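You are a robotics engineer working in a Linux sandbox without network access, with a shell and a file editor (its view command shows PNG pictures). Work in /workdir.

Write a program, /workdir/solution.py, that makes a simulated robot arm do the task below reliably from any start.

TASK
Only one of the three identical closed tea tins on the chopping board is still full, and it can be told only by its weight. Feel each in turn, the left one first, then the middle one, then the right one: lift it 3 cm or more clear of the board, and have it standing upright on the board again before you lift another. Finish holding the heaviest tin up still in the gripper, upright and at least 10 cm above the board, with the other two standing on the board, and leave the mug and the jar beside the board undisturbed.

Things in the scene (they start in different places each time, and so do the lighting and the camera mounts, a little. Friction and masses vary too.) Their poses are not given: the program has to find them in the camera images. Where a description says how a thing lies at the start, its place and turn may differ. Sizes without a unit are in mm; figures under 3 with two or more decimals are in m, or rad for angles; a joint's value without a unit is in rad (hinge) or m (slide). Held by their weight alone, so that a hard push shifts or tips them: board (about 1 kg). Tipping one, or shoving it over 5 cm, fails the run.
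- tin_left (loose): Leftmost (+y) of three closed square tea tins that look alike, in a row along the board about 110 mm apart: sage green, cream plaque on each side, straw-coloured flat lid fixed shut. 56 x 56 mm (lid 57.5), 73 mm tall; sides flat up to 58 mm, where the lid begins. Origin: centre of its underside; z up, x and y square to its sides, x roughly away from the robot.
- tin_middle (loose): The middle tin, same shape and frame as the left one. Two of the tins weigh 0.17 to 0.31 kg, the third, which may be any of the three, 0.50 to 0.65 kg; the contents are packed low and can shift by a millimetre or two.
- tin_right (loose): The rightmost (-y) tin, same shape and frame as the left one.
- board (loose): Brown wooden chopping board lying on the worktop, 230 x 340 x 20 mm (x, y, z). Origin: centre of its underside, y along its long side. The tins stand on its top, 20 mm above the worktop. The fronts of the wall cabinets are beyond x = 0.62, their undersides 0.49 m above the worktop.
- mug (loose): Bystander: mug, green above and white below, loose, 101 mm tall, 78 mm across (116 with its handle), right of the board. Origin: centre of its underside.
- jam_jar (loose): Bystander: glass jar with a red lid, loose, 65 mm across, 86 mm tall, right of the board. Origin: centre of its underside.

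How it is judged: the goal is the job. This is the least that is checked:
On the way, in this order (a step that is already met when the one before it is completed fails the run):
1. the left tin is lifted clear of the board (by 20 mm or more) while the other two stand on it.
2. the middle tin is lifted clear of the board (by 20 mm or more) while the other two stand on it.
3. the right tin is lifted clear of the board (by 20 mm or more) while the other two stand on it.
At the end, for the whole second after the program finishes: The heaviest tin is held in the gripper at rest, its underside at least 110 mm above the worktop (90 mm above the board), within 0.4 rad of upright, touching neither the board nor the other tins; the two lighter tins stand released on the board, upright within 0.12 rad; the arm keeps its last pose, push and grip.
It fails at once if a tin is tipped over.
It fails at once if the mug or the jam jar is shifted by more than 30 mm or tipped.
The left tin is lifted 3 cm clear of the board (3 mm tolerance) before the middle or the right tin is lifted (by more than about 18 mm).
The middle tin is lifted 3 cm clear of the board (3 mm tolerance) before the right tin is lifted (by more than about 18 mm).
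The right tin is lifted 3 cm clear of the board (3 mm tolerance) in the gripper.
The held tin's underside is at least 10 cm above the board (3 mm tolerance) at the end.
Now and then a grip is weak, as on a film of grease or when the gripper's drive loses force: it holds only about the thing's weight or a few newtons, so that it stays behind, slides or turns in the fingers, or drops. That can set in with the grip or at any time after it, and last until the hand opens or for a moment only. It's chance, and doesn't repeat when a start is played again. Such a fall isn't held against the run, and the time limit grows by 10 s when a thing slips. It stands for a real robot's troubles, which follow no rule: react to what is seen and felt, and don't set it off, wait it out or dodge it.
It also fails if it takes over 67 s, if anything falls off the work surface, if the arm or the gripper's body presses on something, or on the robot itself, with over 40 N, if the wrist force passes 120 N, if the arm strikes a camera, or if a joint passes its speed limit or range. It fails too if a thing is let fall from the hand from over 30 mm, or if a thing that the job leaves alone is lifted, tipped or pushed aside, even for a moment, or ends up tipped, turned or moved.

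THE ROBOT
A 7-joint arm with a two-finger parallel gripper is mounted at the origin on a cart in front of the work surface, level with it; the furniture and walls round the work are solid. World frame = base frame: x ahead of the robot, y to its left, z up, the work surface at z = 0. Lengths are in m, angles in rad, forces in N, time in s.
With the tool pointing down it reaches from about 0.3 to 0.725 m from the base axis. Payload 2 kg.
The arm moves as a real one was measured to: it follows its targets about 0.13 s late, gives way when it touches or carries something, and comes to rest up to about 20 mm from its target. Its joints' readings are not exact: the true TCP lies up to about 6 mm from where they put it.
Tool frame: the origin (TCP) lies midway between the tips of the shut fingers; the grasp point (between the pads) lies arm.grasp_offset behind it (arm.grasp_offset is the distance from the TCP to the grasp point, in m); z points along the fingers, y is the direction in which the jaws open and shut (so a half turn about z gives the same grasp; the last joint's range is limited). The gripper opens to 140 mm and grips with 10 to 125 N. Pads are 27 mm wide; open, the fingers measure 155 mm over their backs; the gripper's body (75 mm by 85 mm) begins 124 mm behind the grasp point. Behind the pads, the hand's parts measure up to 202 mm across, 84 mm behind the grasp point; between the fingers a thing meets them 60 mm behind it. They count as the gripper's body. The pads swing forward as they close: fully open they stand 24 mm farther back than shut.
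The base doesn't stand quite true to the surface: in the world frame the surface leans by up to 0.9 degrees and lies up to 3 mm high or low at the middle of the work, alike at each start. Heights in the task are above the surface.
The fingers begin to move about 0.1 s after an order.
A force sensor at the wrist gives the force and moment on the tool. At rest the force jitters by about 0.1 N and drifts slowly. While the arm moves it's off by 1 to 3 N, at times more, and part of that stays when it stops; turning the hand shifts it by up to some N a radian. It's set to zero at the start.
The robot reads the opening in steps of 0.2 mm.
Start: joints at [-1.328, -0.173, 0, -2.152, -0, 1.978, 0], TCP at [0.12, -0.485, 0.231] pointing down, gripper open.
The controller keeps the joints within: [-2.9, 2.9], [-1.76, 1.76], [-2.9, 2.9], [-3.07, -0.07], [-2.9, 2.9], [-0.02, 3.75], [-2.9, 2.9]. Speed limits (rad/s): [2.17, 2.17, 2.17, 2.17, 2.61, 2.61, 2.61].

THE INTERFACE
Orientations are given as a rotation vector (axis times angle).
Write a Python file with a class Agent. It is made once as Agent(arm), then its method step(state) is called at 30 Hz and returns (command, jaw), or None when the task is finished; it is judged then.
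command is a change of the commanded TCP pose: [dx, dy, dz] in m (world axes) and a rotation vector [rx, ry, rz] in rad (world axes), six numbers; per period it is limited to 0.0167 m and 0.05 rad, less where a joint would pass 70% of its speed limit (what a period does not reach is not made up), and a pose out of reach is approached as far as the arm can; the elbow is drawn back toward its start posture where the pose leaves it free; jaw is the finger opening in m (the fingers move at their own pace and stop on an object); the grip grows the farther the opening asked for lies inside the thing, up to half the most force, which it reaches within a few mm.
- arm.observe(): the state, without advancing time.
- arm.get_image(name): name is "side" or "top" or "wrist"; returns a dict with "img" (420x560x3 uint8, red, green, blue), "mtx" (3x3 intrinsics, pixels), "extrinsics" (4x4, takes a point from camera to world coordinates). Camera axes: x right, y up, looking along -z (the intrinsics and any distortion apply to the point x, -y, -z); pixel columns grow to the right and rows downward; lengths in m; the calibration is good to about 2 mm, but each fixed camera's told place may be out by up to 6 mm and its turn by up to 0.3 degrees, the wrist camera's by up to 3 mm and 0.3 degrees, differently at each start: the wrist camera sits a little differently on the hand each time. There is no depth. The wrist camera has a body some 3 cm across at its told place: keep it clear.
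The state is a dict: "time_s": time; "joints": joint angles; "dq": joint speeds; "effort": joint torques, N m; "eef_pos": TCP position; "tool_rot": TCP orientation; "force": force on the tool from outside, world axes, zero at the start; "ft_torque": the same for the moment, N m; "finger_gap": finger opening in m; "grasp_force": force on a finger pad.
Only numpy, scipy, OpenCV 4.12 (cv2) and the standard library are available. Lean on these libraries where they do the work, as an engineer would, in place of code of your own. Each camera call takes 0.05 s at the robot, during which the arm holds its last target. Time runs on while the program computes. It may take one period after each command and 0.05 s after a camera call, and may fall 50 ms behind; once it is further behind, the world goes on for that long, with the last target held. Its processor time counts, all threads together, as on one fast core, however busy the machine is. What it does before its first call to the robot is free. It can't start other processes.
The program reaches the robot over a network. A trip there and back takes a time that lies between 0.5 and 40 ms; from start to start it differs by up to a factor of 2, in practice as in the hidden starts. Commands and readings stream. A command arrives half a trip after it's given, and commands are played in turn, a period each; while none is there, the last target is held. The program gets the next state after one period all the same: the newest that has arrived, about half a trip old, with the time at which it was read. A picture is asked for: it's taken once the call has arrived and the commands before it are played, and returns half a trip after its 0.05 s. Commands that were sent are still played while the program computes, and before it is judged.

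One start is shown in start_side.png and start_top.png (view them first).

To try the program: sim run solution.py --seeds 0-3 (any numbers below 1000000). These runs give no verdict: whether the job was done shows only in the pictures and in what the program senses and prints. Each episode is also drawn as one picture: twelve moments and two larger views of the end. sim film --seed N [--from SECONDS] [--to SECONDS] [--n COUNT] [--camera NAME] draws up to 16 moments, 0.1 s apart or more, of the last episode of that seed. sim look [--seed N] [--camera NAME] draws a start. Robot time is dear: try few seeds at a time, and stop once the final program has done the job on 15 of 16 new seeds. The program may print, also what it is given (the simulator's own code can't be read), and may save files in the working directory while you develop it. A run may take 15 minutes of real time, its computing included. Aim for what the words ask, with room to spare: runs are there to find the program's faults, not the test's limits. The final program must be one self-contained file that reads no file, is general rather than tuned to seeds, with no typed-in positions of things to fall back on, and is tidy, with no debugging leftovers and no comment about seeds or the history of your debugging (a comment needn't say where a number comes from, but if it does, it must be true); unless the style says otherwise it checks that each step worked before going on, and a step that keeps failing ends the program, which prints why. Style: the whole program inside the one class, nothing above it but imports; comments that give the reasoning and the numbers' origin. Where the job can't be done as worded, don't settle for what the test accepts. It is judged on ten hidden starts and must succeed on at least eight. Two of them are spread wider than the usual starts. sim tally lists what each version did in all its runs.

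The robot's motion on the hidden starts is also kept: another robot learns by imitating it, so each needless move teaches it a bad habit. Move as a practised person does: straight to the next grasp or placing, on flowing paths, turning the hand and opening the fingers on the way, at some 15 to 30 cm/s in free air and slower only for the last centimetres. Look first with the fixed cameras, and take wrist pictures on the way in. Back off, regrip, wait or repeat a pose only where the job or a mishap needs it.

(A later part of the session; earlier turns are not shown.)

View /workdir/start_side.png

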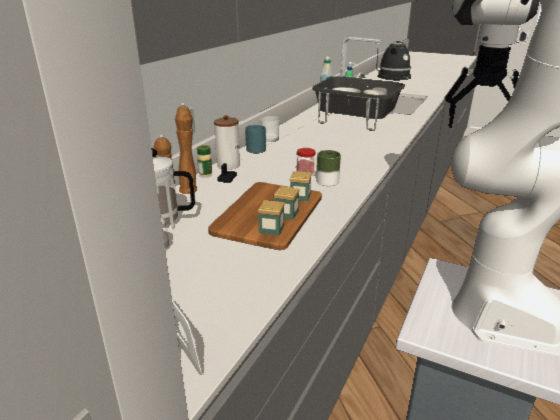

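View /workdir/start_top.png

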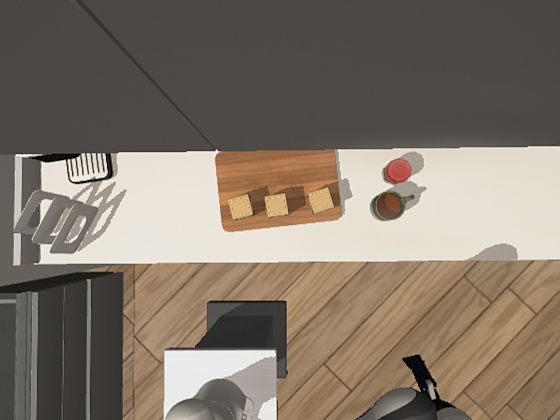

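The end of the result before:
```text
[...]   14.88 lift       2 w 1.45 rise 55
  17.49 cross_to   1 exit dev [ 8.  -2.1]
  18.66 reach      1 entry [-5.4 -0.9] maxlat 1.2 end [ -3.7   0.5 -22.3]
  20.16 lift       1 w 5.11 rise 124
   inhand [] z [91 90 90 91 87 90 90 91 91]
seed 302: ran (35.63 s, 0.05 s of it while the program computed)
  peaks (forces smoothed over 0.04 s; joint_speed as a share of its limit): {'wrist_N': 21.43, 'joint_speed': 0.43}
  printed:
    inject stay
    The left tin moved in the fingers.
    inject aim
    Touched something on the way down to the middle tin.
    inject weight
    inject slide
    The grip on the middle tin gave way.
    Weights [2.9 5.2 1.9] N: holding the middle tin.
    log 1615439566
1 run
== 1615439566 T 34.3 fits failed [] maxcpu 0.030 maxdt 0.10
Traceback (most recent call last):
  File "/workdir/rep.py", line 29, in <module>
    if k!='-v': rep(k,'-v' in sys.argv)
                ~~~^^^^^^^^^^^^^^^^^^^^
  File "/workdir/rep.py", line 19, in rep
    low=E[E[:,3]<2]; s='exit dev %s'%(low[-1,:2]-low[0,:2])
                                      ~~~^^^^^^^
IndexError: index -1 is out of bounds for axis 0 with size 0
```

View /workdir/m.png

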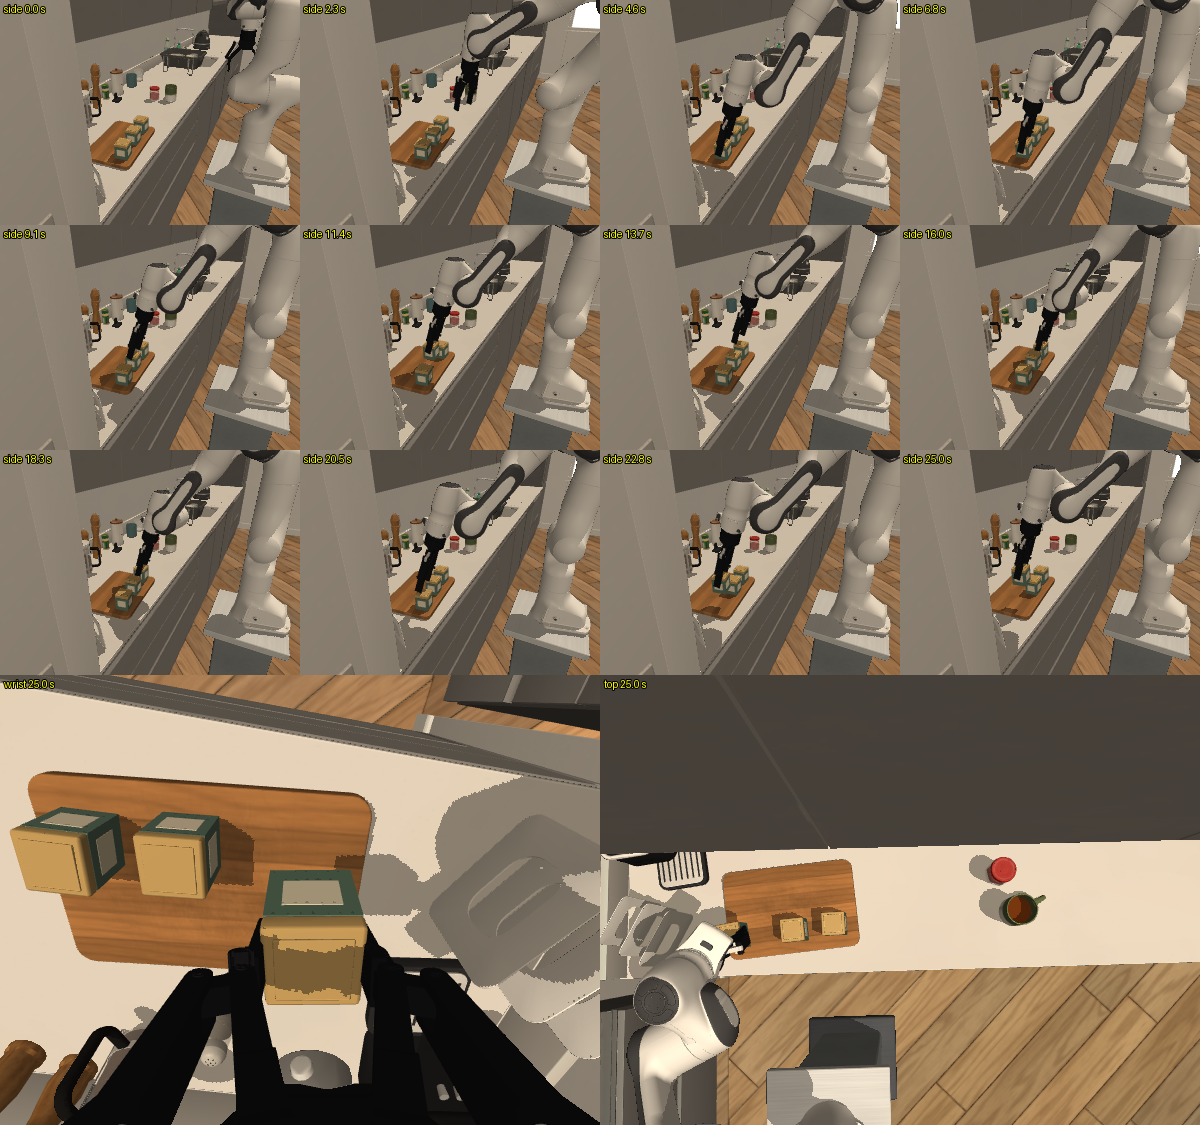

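```bash
cd /workdir; sim run solution.py --seeds 400-407 | grep -v -E "drawn|printed";  sim run solution.py --seeds 408-415 | grep -v -E "drawn|printed"
python3 - <<'E'
import cv2,glob,numpy as np
for n,r in (('m',range(400,408)),('m1',range(408,416))):
    o=[cv2.resize(cv2.imread(glob.glob(f'pics/film_*_{s}.png')[-1])[675:],None,fx=.66,fy=.66) for s in r]
    cv2.imwrite(n+'.png',np.vstack([np.hstack(o[i:i+2]) for i in range(0,8,2)]))
E
sim tally | tail -30; sed -n '1,80p;/def grip/,/def lift/p;/def find_tins/,/def fit_lid/p' solution.py
```

View /workdir/m.png

View /workdir/m1.png

```text
seed 400: ran (23.32 s)
  peaks (forces smoothed over 0.04 s; joint_speed as a share of its limit): {'wrist_N': 8.1, 'joint_speed': 0.45}
    Weights [1.8 6.2 2.9] N: holding the middle tin.
seed 401: ran (23.17 s)
  peaks (forces smoothed over 0.04 s; joint_speed as a share of its limit): {'wrist_N': 7.87, 'joint_speed': 0.26}
    Weights [6.3 3.1 2.5] N: holding the left tin.
seed 402: ran (25.7 s)
  peaks (forces smoothed over 0.04 s; joint_speed as a share of its limit): {'wrist_N': 7.45, 'joint_speed': 0.35}
    The grip on the right tin gave way.
    The grip on the right tin gave way.
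    Weights [5.9 1.8 2.5] N: holding the left tin.
seed 403: ran (24.17 s)
  peaks (forces smoothed over 0.04 s; joint_speed as a share of its limit): {'wrist_N': 8.1, 'joint_speed': 0.27}
    Weights [6.  3.  2.4] N: holding the left tin.
seed 404: ran (24.18 s)
  peaks (forces smoothed over 0.04 s; joint_speed as a share of its limit): {'wrist_N': 8.95, 'joint_speed': 0.48}
    Weights [5.  2.  2.5] N: holding the left tin.
seed 405: ran (23.5 s)
  peaks (forces smoothed over 0.04 s; joint_speed as a share of its limit): {'wrist_N': 7.5, 'joint_speed': 0.54}
    Weights [3.  5.6 2.5] N: holding the middle tin.
seed 406: ran (23.66 s)
  peaks (forces smoothed over 0.04 s; joint_speed as a share of its limit): {'wrist_N': 7.79, 'joint_speed': 0.26}
    Weights [6.1 1.9 2.5] N: holding the left tin.
seed 407: ran (29.61 s)
  peaks (forces smoothed over 0.04 s; joint_speed as a share of its limit): {'wrist_N': 7.14, 'joint_speed': 0.28}
    The grip on the left tin gave way.
    The grip on the right tin gave way.
    The left tin moved in the fingers.
    Weights [5.4 2.7 2.2] N: holding the left tin.
8 run
seed 408: ran (23.87 s)
  peaks (forces smoothed over 0.04 s; joint_speed as a share of its limit): {'wrist_N': 7.33, 'joint_speed': 0.28}
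    Weights [5.7 1.4 2.6] N: holding the left tin.
seed 409: ran (23.28 s)
  peaks (forces smoothed over 0.04 s; joint_speed as a share of its limit): {'wrist_N': 7.39, 'joint_speed': 0.28}
    Weights [2.1 5.7 2.9] N: holding the middle tin.
seed 410: ran (24.41 s)
  peaks (forces smoothed over 0.04 s; joint_speed as a share of its limit): {'wrist_N': 8.25, 'joint_speed': 0.36}
    Weights [4.8 2.7 2.8] N: holding the left tin.
seed 411: ran (24.0 s)
  peaks (forces smoothed over 0.04 s; joint_speed as a share of its limit): {'wrist_N': 7.79, 'joint_speed': 0.37}
    Weights [5.5 2.  2.7] N: holding the left tin.
seed 412: ran (24.9 s)
  peaks (forces smoothed over 0.04 s; joint_speed as a share of its limit): {'wrist_N': 8.22, 'joint_speed': 0.56}
    The grip on the right tin gave way.
    Weights [6.3 2.4 3.2] N: holding the left tin.
seed 413: ran (20.87 s)
  peaks (forces smoothed over 0.04 s; joint_speed as a share of its limit): {'wrist_N': 7.96, 'joint_speed': 0.51}
    The grip on the middle tin gave way.
    The grip on the right tin gave way.
    Weights [2.4 3.2 6.2] N: holding the right tin.
seed 414: ran (23.38 s)
  peaks (forces smoothed over 0.04 s; joint_speed as a share of its limit): {'wrist_N': 7.26, 'joint_speed': 0.33}
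    Weights [2.8 5.1 2.4] N: holding the middle tin.
seed 415: ran (23.61 s)
  peaks (forces smoothed over 0.04 s; joint_speed as a share of its limit): {'wrist_N': 7.75, 'joint_speed': 0.4}
    Weights [2.4 5.6 2. ] N: holding the middle tin.
8 run
versions 1-4: 6 runs
version 5, dev.py: 4 runs, on seeds 1-4; peak wrist force 21 N, highest fall 1 mm, largest shift of a thing to be left alone 124 mm
version 6, dev.py: 4 runs, on seeds 11,23-24,31; peak wrist force 8 N, highest fall 1 mm, largest shift of a thing to be left alone 125 mm
version 7, dev.py: 2 runs, on seeds 1,4; peak wrist force 22 N, highest fall 33 mm, largest shift of a thing to be left alone 127 mm
version 8, dev.py: 8 runs, on seeds 100-107; peak wrist force 9 N, highest fall 1 mm, largest shift of a thing to be left alone 125 mm
version 9, solution.py: 16 runs, on seeds 200-215; peak wrist force 8 N, highest fall 1 mm, largest shift of a thing to be left alone 126 mm
version 10, dev.py: 1 runs, on seeds 0; peak wrist force 7 N, highest fall 1 mm, largest shift of a thing to be left alone 122 mm
version 11, solution.py: 1 runs, on seeds 210; peak wrist force 8 N, highest fall 1 mm, largest shift of a thing to be left alone 126 mm
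version 12, solution.py: 16 runs, on seeds 300-315; peak wrist force 8 N, highest fall 1 mm, largest shift of a thing to be left alone 124 mm
version 13, dev.py: 2 runs, on seeds 301-302; peak wrist force 8 N, highest fall 1 mm, largest shift of a thing to be left alone 20 mm
version 14, dev.py: 2 runs, on seeds 301-302; peak wrist force 8 N, highest fall 1 mm, largest shift of a thing to be left alone 124 mm
version 15, dev.py: 1 runs, on seeds 302; peak wrist force 21 N, highest fall 26 mm, largest shift of a thing to be left alone 134 mm
version 16, solution.py as it stands: 16 runs, on seeds 400-415; peak wrist force 9 N, highest fall 2 mm, largest shift of a thing to be left alone 125 mm
from collections import deque
from itertools import combinations, product

import cv2
import numpy as np
from scipy.optimize import least_squares
from scipy.spatial.transform import Rotation


class Agent:
    """Weighs three tins in turn with the wrist sensor and ends holding up the heaviest.

    The top camera finds the lids; the wrist camera refines each one on the way in and checks
    the tin in the hand. A vertical hand would put the wrist into the wall cabinets over a far
    tin, so the hand leans back toward the robot. It leans about the jaw axis, which keeps the
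    pads flat on the tin, so the jaws lie along the row and the fingers go between the tins.

    A hand pose is [x, y, z, yaw, lean] of the TCP, a lid pose [x, y, z, yaw] of the middle
    of its top. The job is a generator that yields once per control period.
    """

    class Failure(Exception):
        """A step that keeps failing; ends the program."""

    NAMES = ("left", "middle", "right")
    PERIOD = 1 / 30
    ATTEMPTS = 4

    # Sizes from the task description.
    LID_WIDTH = 0.0575
    LID_DEPTH = 0.073 - 0.058
    LID_HEIGHT = 0.020 + 0.073         # board and tin
    FINGER = (0.155 - 0.140) / 2       # thickness: width over the backs less the opening
    CABINET_X, CABINET_Z = 0.62, 0.49
    WEIGHT_GAP = (0.50 - 0.31) * 9.81  # least difference between the full tin and another

    GRASP_DEPTH = 0.020     # grasp point below the lid's top: the tin hangs from the pads
    PASS_HEIGHT = 0.035     # TCP above the lids when crossing them
    WRIST, LUG = 0.06, 0.095  # radius of the wrist and of a lug on it, judged from top views
    SQUEEZE = 0.046         # well inside the tin, for the full grip (reads 54 mm and 64 N)
    FIRM_GRIP = 45.0        # N; a tin sliding in the fingers was seen to read under 40
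    SAG = 0.015             # measured give of the arm under the full tin
    FEEL_LIFT = 0.047       # 3 cm asked for
    FINAL_LIFT = 0.125      # 10 cm asked for
    LIFT_SLACK = 0.010      # this far short still leaves room over what is asked

    # Least (degrees of hue beyond the wood's, saturation from the worktop's 0 to the wood's 1,
    # brightness) of a lid, tried in turn. In sample pictures lids were some 7 degrees or more
    # beyond the wood, with a saturation of about 0.8 from the wrist and down to 0.45 from the
    # top. Haze on the lens tinted green sides up to 0.6 and lit the fingers up to 0.3.
    WRIST_COLOURS = ((4.5, 0.55, 0.14), (4.5, 0.68, 0.26), (3.0, 0.75, 0.34), (6.5, 0.45, 0.2),
                     (3.0, 0.62, 0.14), (4.5, 0.35, 0.14))
    TOP_COLOURS = ((4.5, 0.28, 0.14), (4.5, 0.35, 0.5), (7.0, 0.2, 0.14), (3.0, 0.45, 0.3))

    SPEED = 0.27            # m/s in free air
    TURN_SPEED = 0.9        # rad/s, a third of the last joint's limit
    DELAY, LAG = 0.10, 0.09  # s, dead time and time constant fitted to logged moves

    def __init__(self, arm):
        self.arm = arm
        self.job = self.do_job()
        self.state = None
        self.lids = []
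        self.row_yaw = 0.0

        self.jaw = 0.14
        self.goal = None            # pose at which all planned strokes end
        self.strokes = []           # (change of pose, start, duration), summed so that they blend
        self.clock = 0.0            # counts commands, so a picture never makes the path jump
        self.commanded = None       # (position, rotation) that the commands so far add up to
        self.history = deque(maxlen=12)
        self.expected = None        # where an arm with lag but no friction would be
        self.drift = np.zeros(3)    # how far friction keeps the real arm from there
        self.steering = True

        self.loads = deque(maxlen=10)  # latest readings of the downward force
        self.tare = 0.0
        self.grip_height = 0.0      # of the hand, when it closed on the tin
        self.seat = None            # the lid's rim then: column, row, rows per metre of sliding
        self.slid = 0.0             # how far the tin has come down in the fingers since
    def grip(self, tin):
        """Closes on the tin and notes how it sits in the hand; False unless the grip is firm."""
        self.steering = False
        self.jaw = self.SQUEEZE
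        # The fingers need over 0.15 s to reach the tin: time to read the empty hand at rest.
        yield from self.wait(0.15)
        self.tare = self.load(6)
        for _ in self.wait(0.5):
            if self.holding():
                break
            yield
        yield
        if not self.holding():
            print(f"No firm grip on the {self.NAMES[tin]} tin.")
            return False
        picture = self.take_picture("wrist")
        turn = Rotation.from_euler("z", self.lids[tin][3])
        rim = self.lids[tin][:3] + turn.apply([-self.LID_WIDTH / 2, 0, -self.LID_DEPTH])
        (column, row), (_, lower) = self.project(picture, np.array([rim, rim - [0, 0, 0.01]]))
        self.seat = column, self.rim_row(picture, column, row), (lower - row) / 0.01
        self.grip_height = self.state["eef_pos"][2]
        self.slid = 0.0
        return True

    def lift(self, tin, height):
    def find_tins(self):
        """Finds the row of three lids in the top view, in order from left to right."""
        for limits in self.TOP_COLOURS:
            picture = self.take_picture("top")
            lids = []
            for outline in self.outlines(picture, *limits):
                flat = self.on_plane(picture, outline, self.LID_HEIGHT)
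                centre, sides, angle = cv2.minAreaRect(flat.astype(np.float32))
                if np.allclose(sides, self.LID_WIDTH + 0.01, atol=0.025):
                    guess = np.r_[centre, self.LID_HEIGHT, np.radians(angle)]
                    # From afar a lid's size says nothing about its height, and the plaque on
                    # the tin's side can run into its outline: a rough match will do.
                    lid, match = self.fit_lid(picture, outline, guess, height_spread=1e-4)
                    if match > 0.5:
                        lids.append(lid)
            lids.sort(key=lambda lid: -lid[1])
            row = min(combinations(lids, 3), key=self.row_misfit, default=None)
            if row is not None and self.row_misfit(row) < 0.15:
                break
        else:
            raise self.Failure("no row of three tins in the top view")

        along = row[0] - row[2]
        self.row_yaw = np.arctan2(-along[0], along[1])
        self.lids = [self.square_to_row(lid) for lid in row]

    @staticmethod
    def row_misfit(row):
        """How far three lids are from a straight row with the 110 mm spacing of the task."""
        first, second = np.diff(np.array(row)[:, :2], axis=0)
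        return (abs(np.linalg.norm(first) - 0.11) + abs(np.linalg.norm(second) - 0.11)
                + np.linalg.norm(first - second))

    def square_to_row(self, lid):
        """Of a square's four like turns, takes the one that faces across the row."""
        turn = lid[3] - self.row_yaw
        if abs(turn) > 0.95:  # a little past 45 degrees, so that the choice never flips to and fro
            turn = (turn + np.pi / 4) % (np.pi / 2) - np.pi / 4
        return np.r_[lid[:3], self.row_yaw + turn]

    def locate(self, tin, picture=None):
        """Updates the tin's pose from the wrist camera; False unless it is seen standing."""
        picture = picture or self.take_picture("wrist")
        known = self.lids[tin]
        expected = self.silhouette(picture, known)
        centre, size = expected.mean(0), np.ptp(expected, axis=0).mean()
        best, best_match = None, 0.7
        # A tin that was dropped may have turned: an eighth of a turn is the worst case.
        for tries, (turn, limits) in enumerate(product((0, np.pi / 4), self.WRIST_COLOURS)):
            # The arm waits meanwhile, so the match that ends the search drops with each try.
            if best is not None and best_match > 0.95 - 0.06 * tries:
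                break
            outlines = [outline for outline in self.outlines(picture, *limits)
                        if np.ptp(outline, axis=0).mean() > 0.55 * size]
            if not outlines:
                continue
            outline = min(outlines, key=lambda points: np.linalg.norm(points.mean(0) - centre))
            before, after = self.on_plane(picture, np.array([centre, outline.mean(0)]), known[2])
            guess = known + np.r_[after - before, 0, turn]
            lid, match = self.fit_lid(picture, outline, guess, height_spread=0.005)
            # Farther off than half the tins' spacing, it is a neighbour's lid. In height, the
            # stated errors of the surface, the arm and the camera add up to about 15 mm.
            if (match > best_match and np.linalg.norm(lid[:2] - known[:2]) < 0.055
                    and abs(lid[2] - self.LID_HEIGHT) < 0.02):
                best, best_match = lid, match
        if best is not None:
            self.lids[tin] = self.square_to_row(best)
        return best is not None

    @staticmethod
    def rim_row(picture, column, row):
        """The row near `row` at which the tin's green side gives way to the straw of its lid.

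        It is the sharpest rise of red over blue, which survives both shadow and haze. The search
        stops short of the far end of the green side, about 40 rows away.
        """
        column, row = round(column), round(row)
        strip = picture["img"][row - 30:row + 30, column - 20:column + 20]
        red, _, blue = strip.mean(axis=1).T
        warmth = (red - blue) / (red + blue + 1)
        return row - 28 + np.argmax(warmth[4:] - warmth[:-4])

    def take_picture(self, camera):
        """A picture with its colours measured against the wood and the worktop that it shows.

        Hue and saturation hardly change in the arm's shadow, and this way little with the light.
        """
        picture = dict(self.arm.get_image(camera))
        smooth = cv2.blur(picture["img"], (3, 3)).astype(np.float32) / 255
        hue, saturation, value = cv2.split(cv2.cvtColor(smooth, cv2.COLOR_RGB2HSV))
        hue -= 5 * value  # in sample pictures, lit wood is a few degrees yellower than shaded wood
        h, s, v = hue[::4, ::4], saturation[::4, ::4], value[::4, ::4]
        wood, worktop = (h > 10) & (h < 30) & (s > 0.48) & (v > 0.2), (s < 0.3) & (v > 0.5)
        if not wood.any():
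            raise self.Failure(f"the board is not in the {camera} camera's view")
        pale = np.median(s[worktop]) if worktop.any() else 0.0
        picture["yellower"] = hue - np.median(h[wood])
        picture["richness"] = (saturation - pale) / (np.median(s[wood]) - pale)
        picture["brightness"] = value
        return picture

    @staticmethod
    def outlines(picture, yellower, richness, brightness):
        """Outlines, in pixels, of the straw-coloured patches."""
        # Far beyond the wood's hue is a tin's green side.
        straw = ((picture["yellower"] > yellower) & (picture["yellower"] < 50)
                 & (picture["richness"] > richness) & (picture["brightness"] > brightness))
        straw = cv2.morphologyEx(straw.astype(np.uint8), cv2.MORPH_OPEN, np.ones((5, 5), np.uint8))
        contours = cv2.findContours(straw, cv2.RETR_EXTERNAL, cv2.CHAIN_APPROX_NONE)[0]
        return [contour[:, 0].astype(float) for contour in contours if len(contour) > 45]

    def fit_lid(self, picture, outline, guess, height_spread):
```

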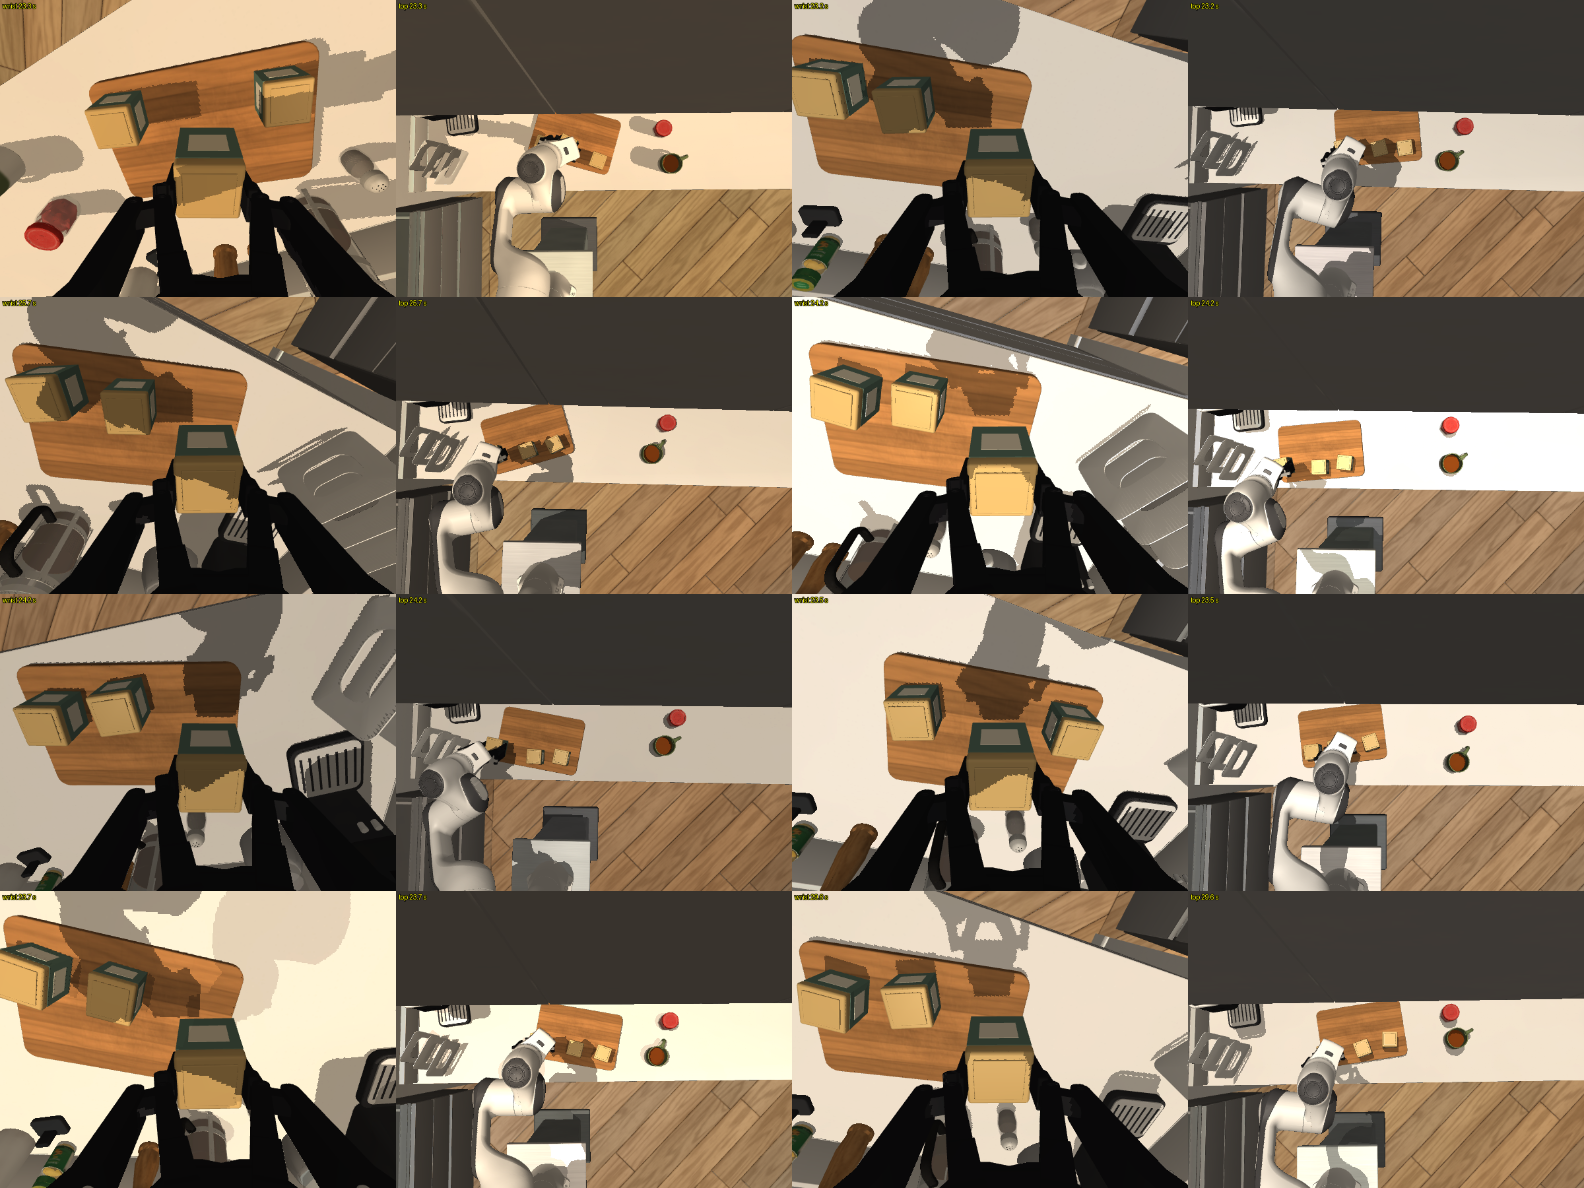

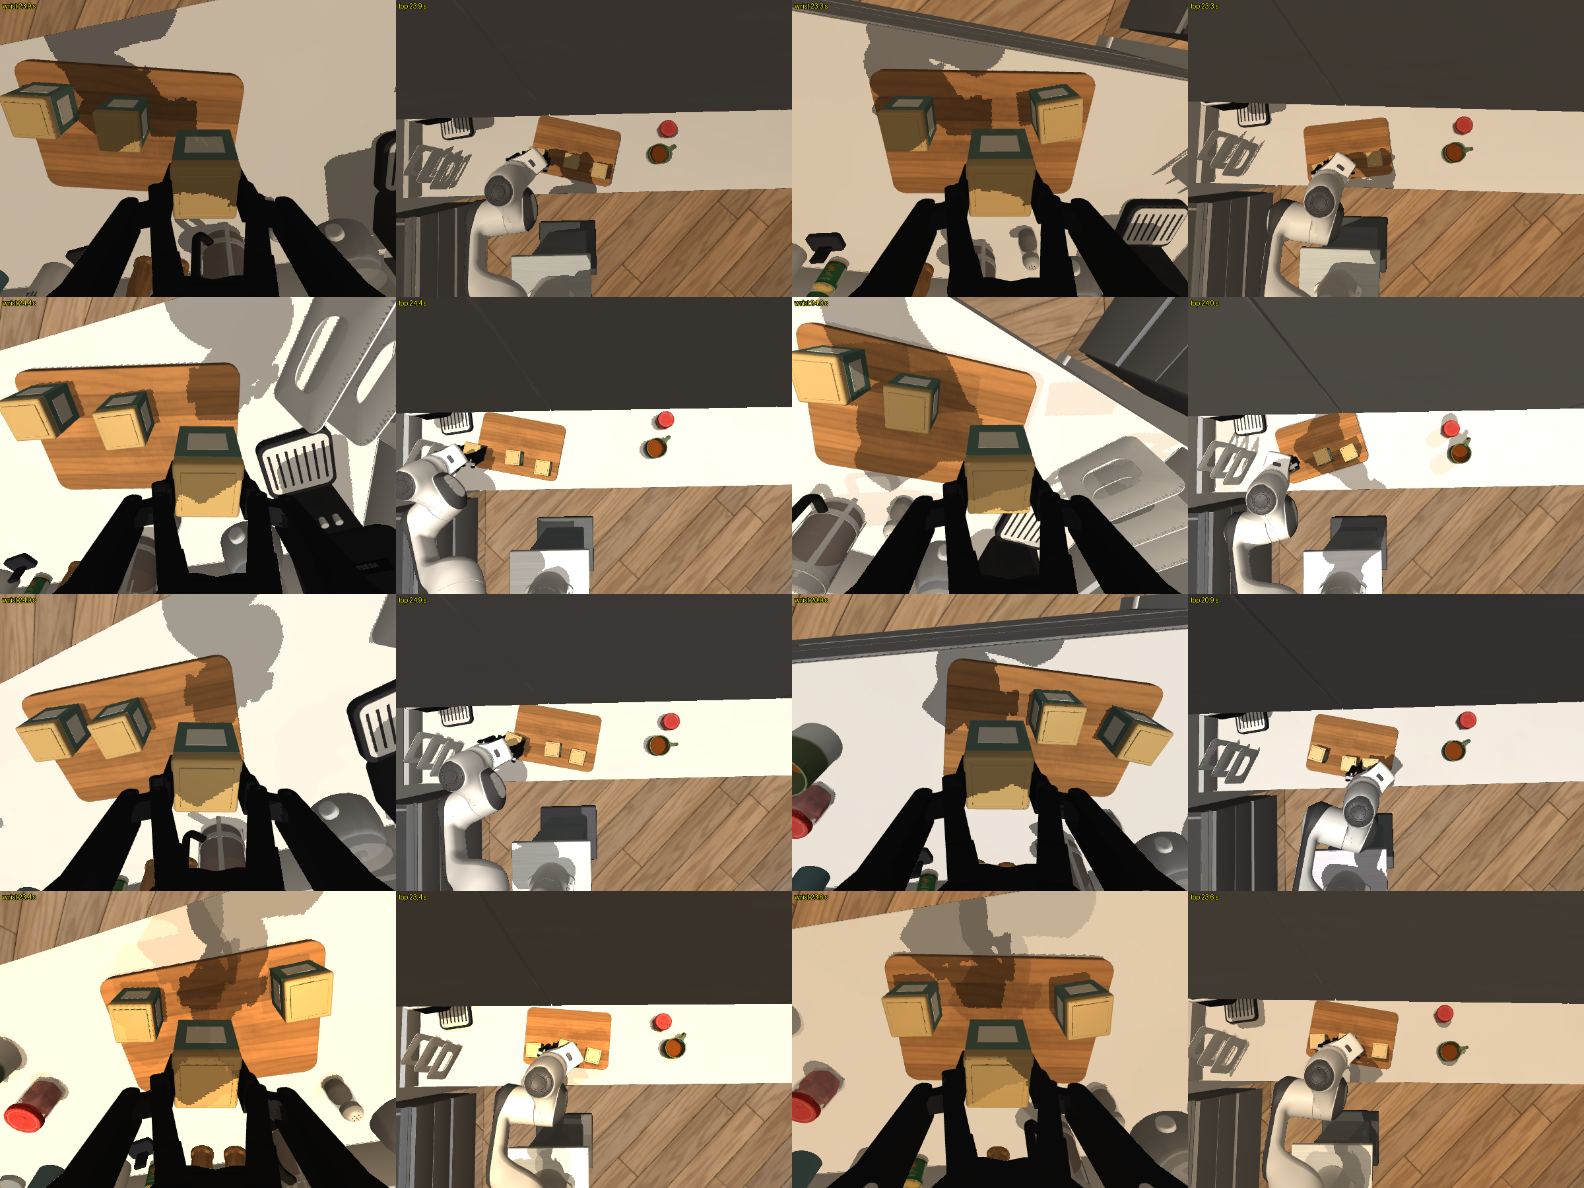

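```bash
cd /workdir; for s in $(seq 400 415); do sim look --seed $s --camera top | grep -oP '/workdir\S+' | xargs -I{} cp {} data/start_$s.png; done; python3 - <<'E'
import cv2,glob,numpy as np
o=[]
for s in range(400,416):
    a=cv2.imread(f'data/start_{s}.png');b=cv2.resize(cv2.imread(glob.glob(f'pics/film_*_{s}.png')[-1])[675:,600:],(560,420),interpolation=cv2.INTER_AREA)
    o.append(cv2.addWeighted(a,.5,b,.5,0)[130:270,90:450])
cv2.imwrite('m.png',cv2.resize(np.vstack([np.hstack(o[i:i+4]) for i in range(0,16,4)]),None,fx=1.3,fy=1.3))
E
sim tally | tail -1
```

View /workdir/m.png

```text
version 16, solution.py as it stands: 16 runs, on seeds 400-415; peak wrist force 9 N, highest fall 2 mm, largest shift of a thing to be left alone 125 mm
```

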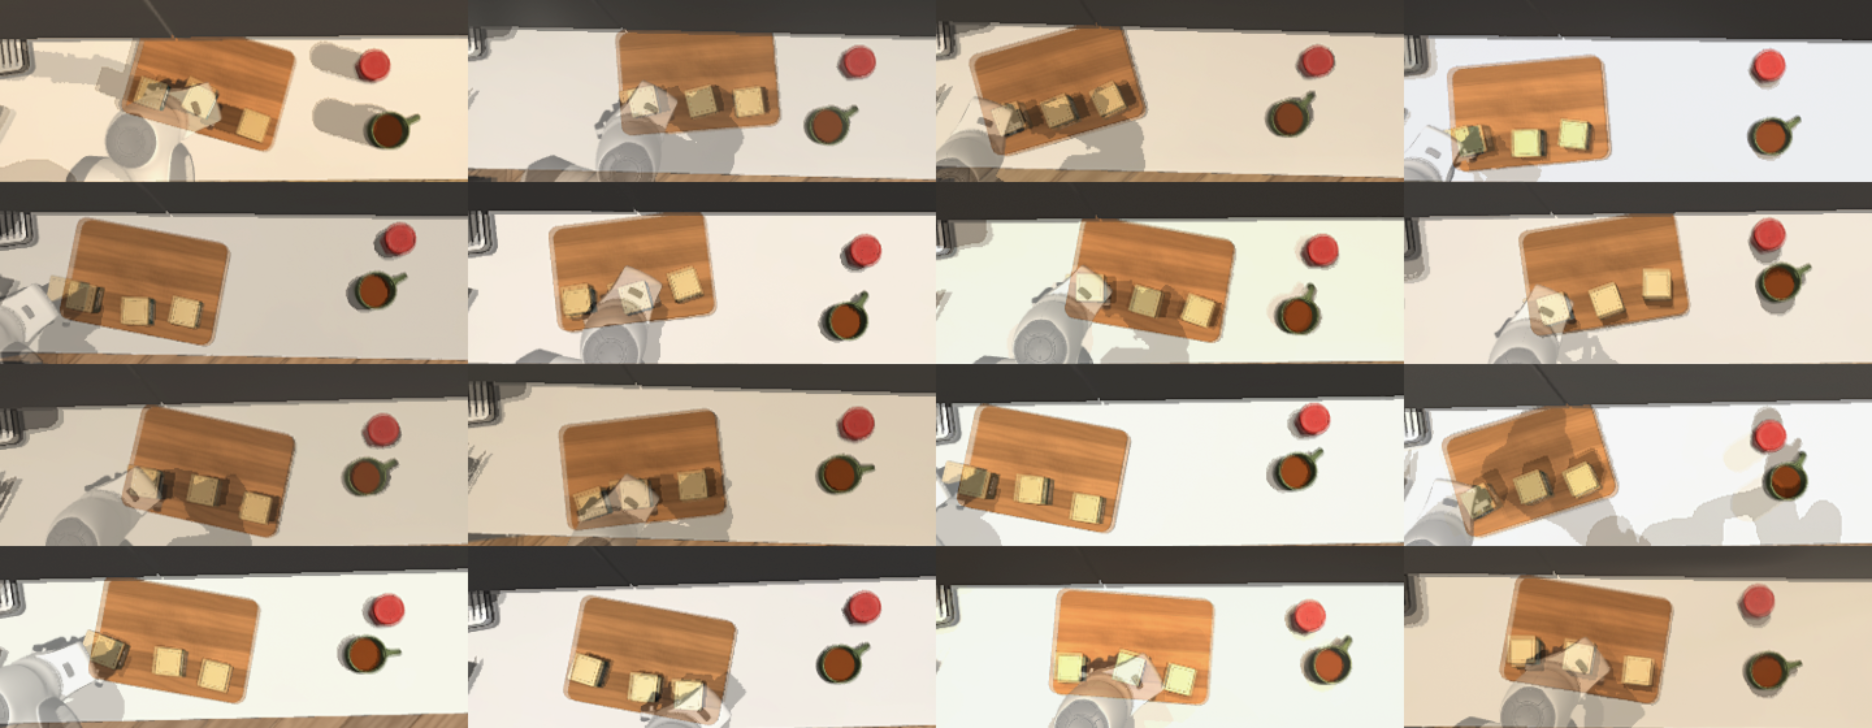

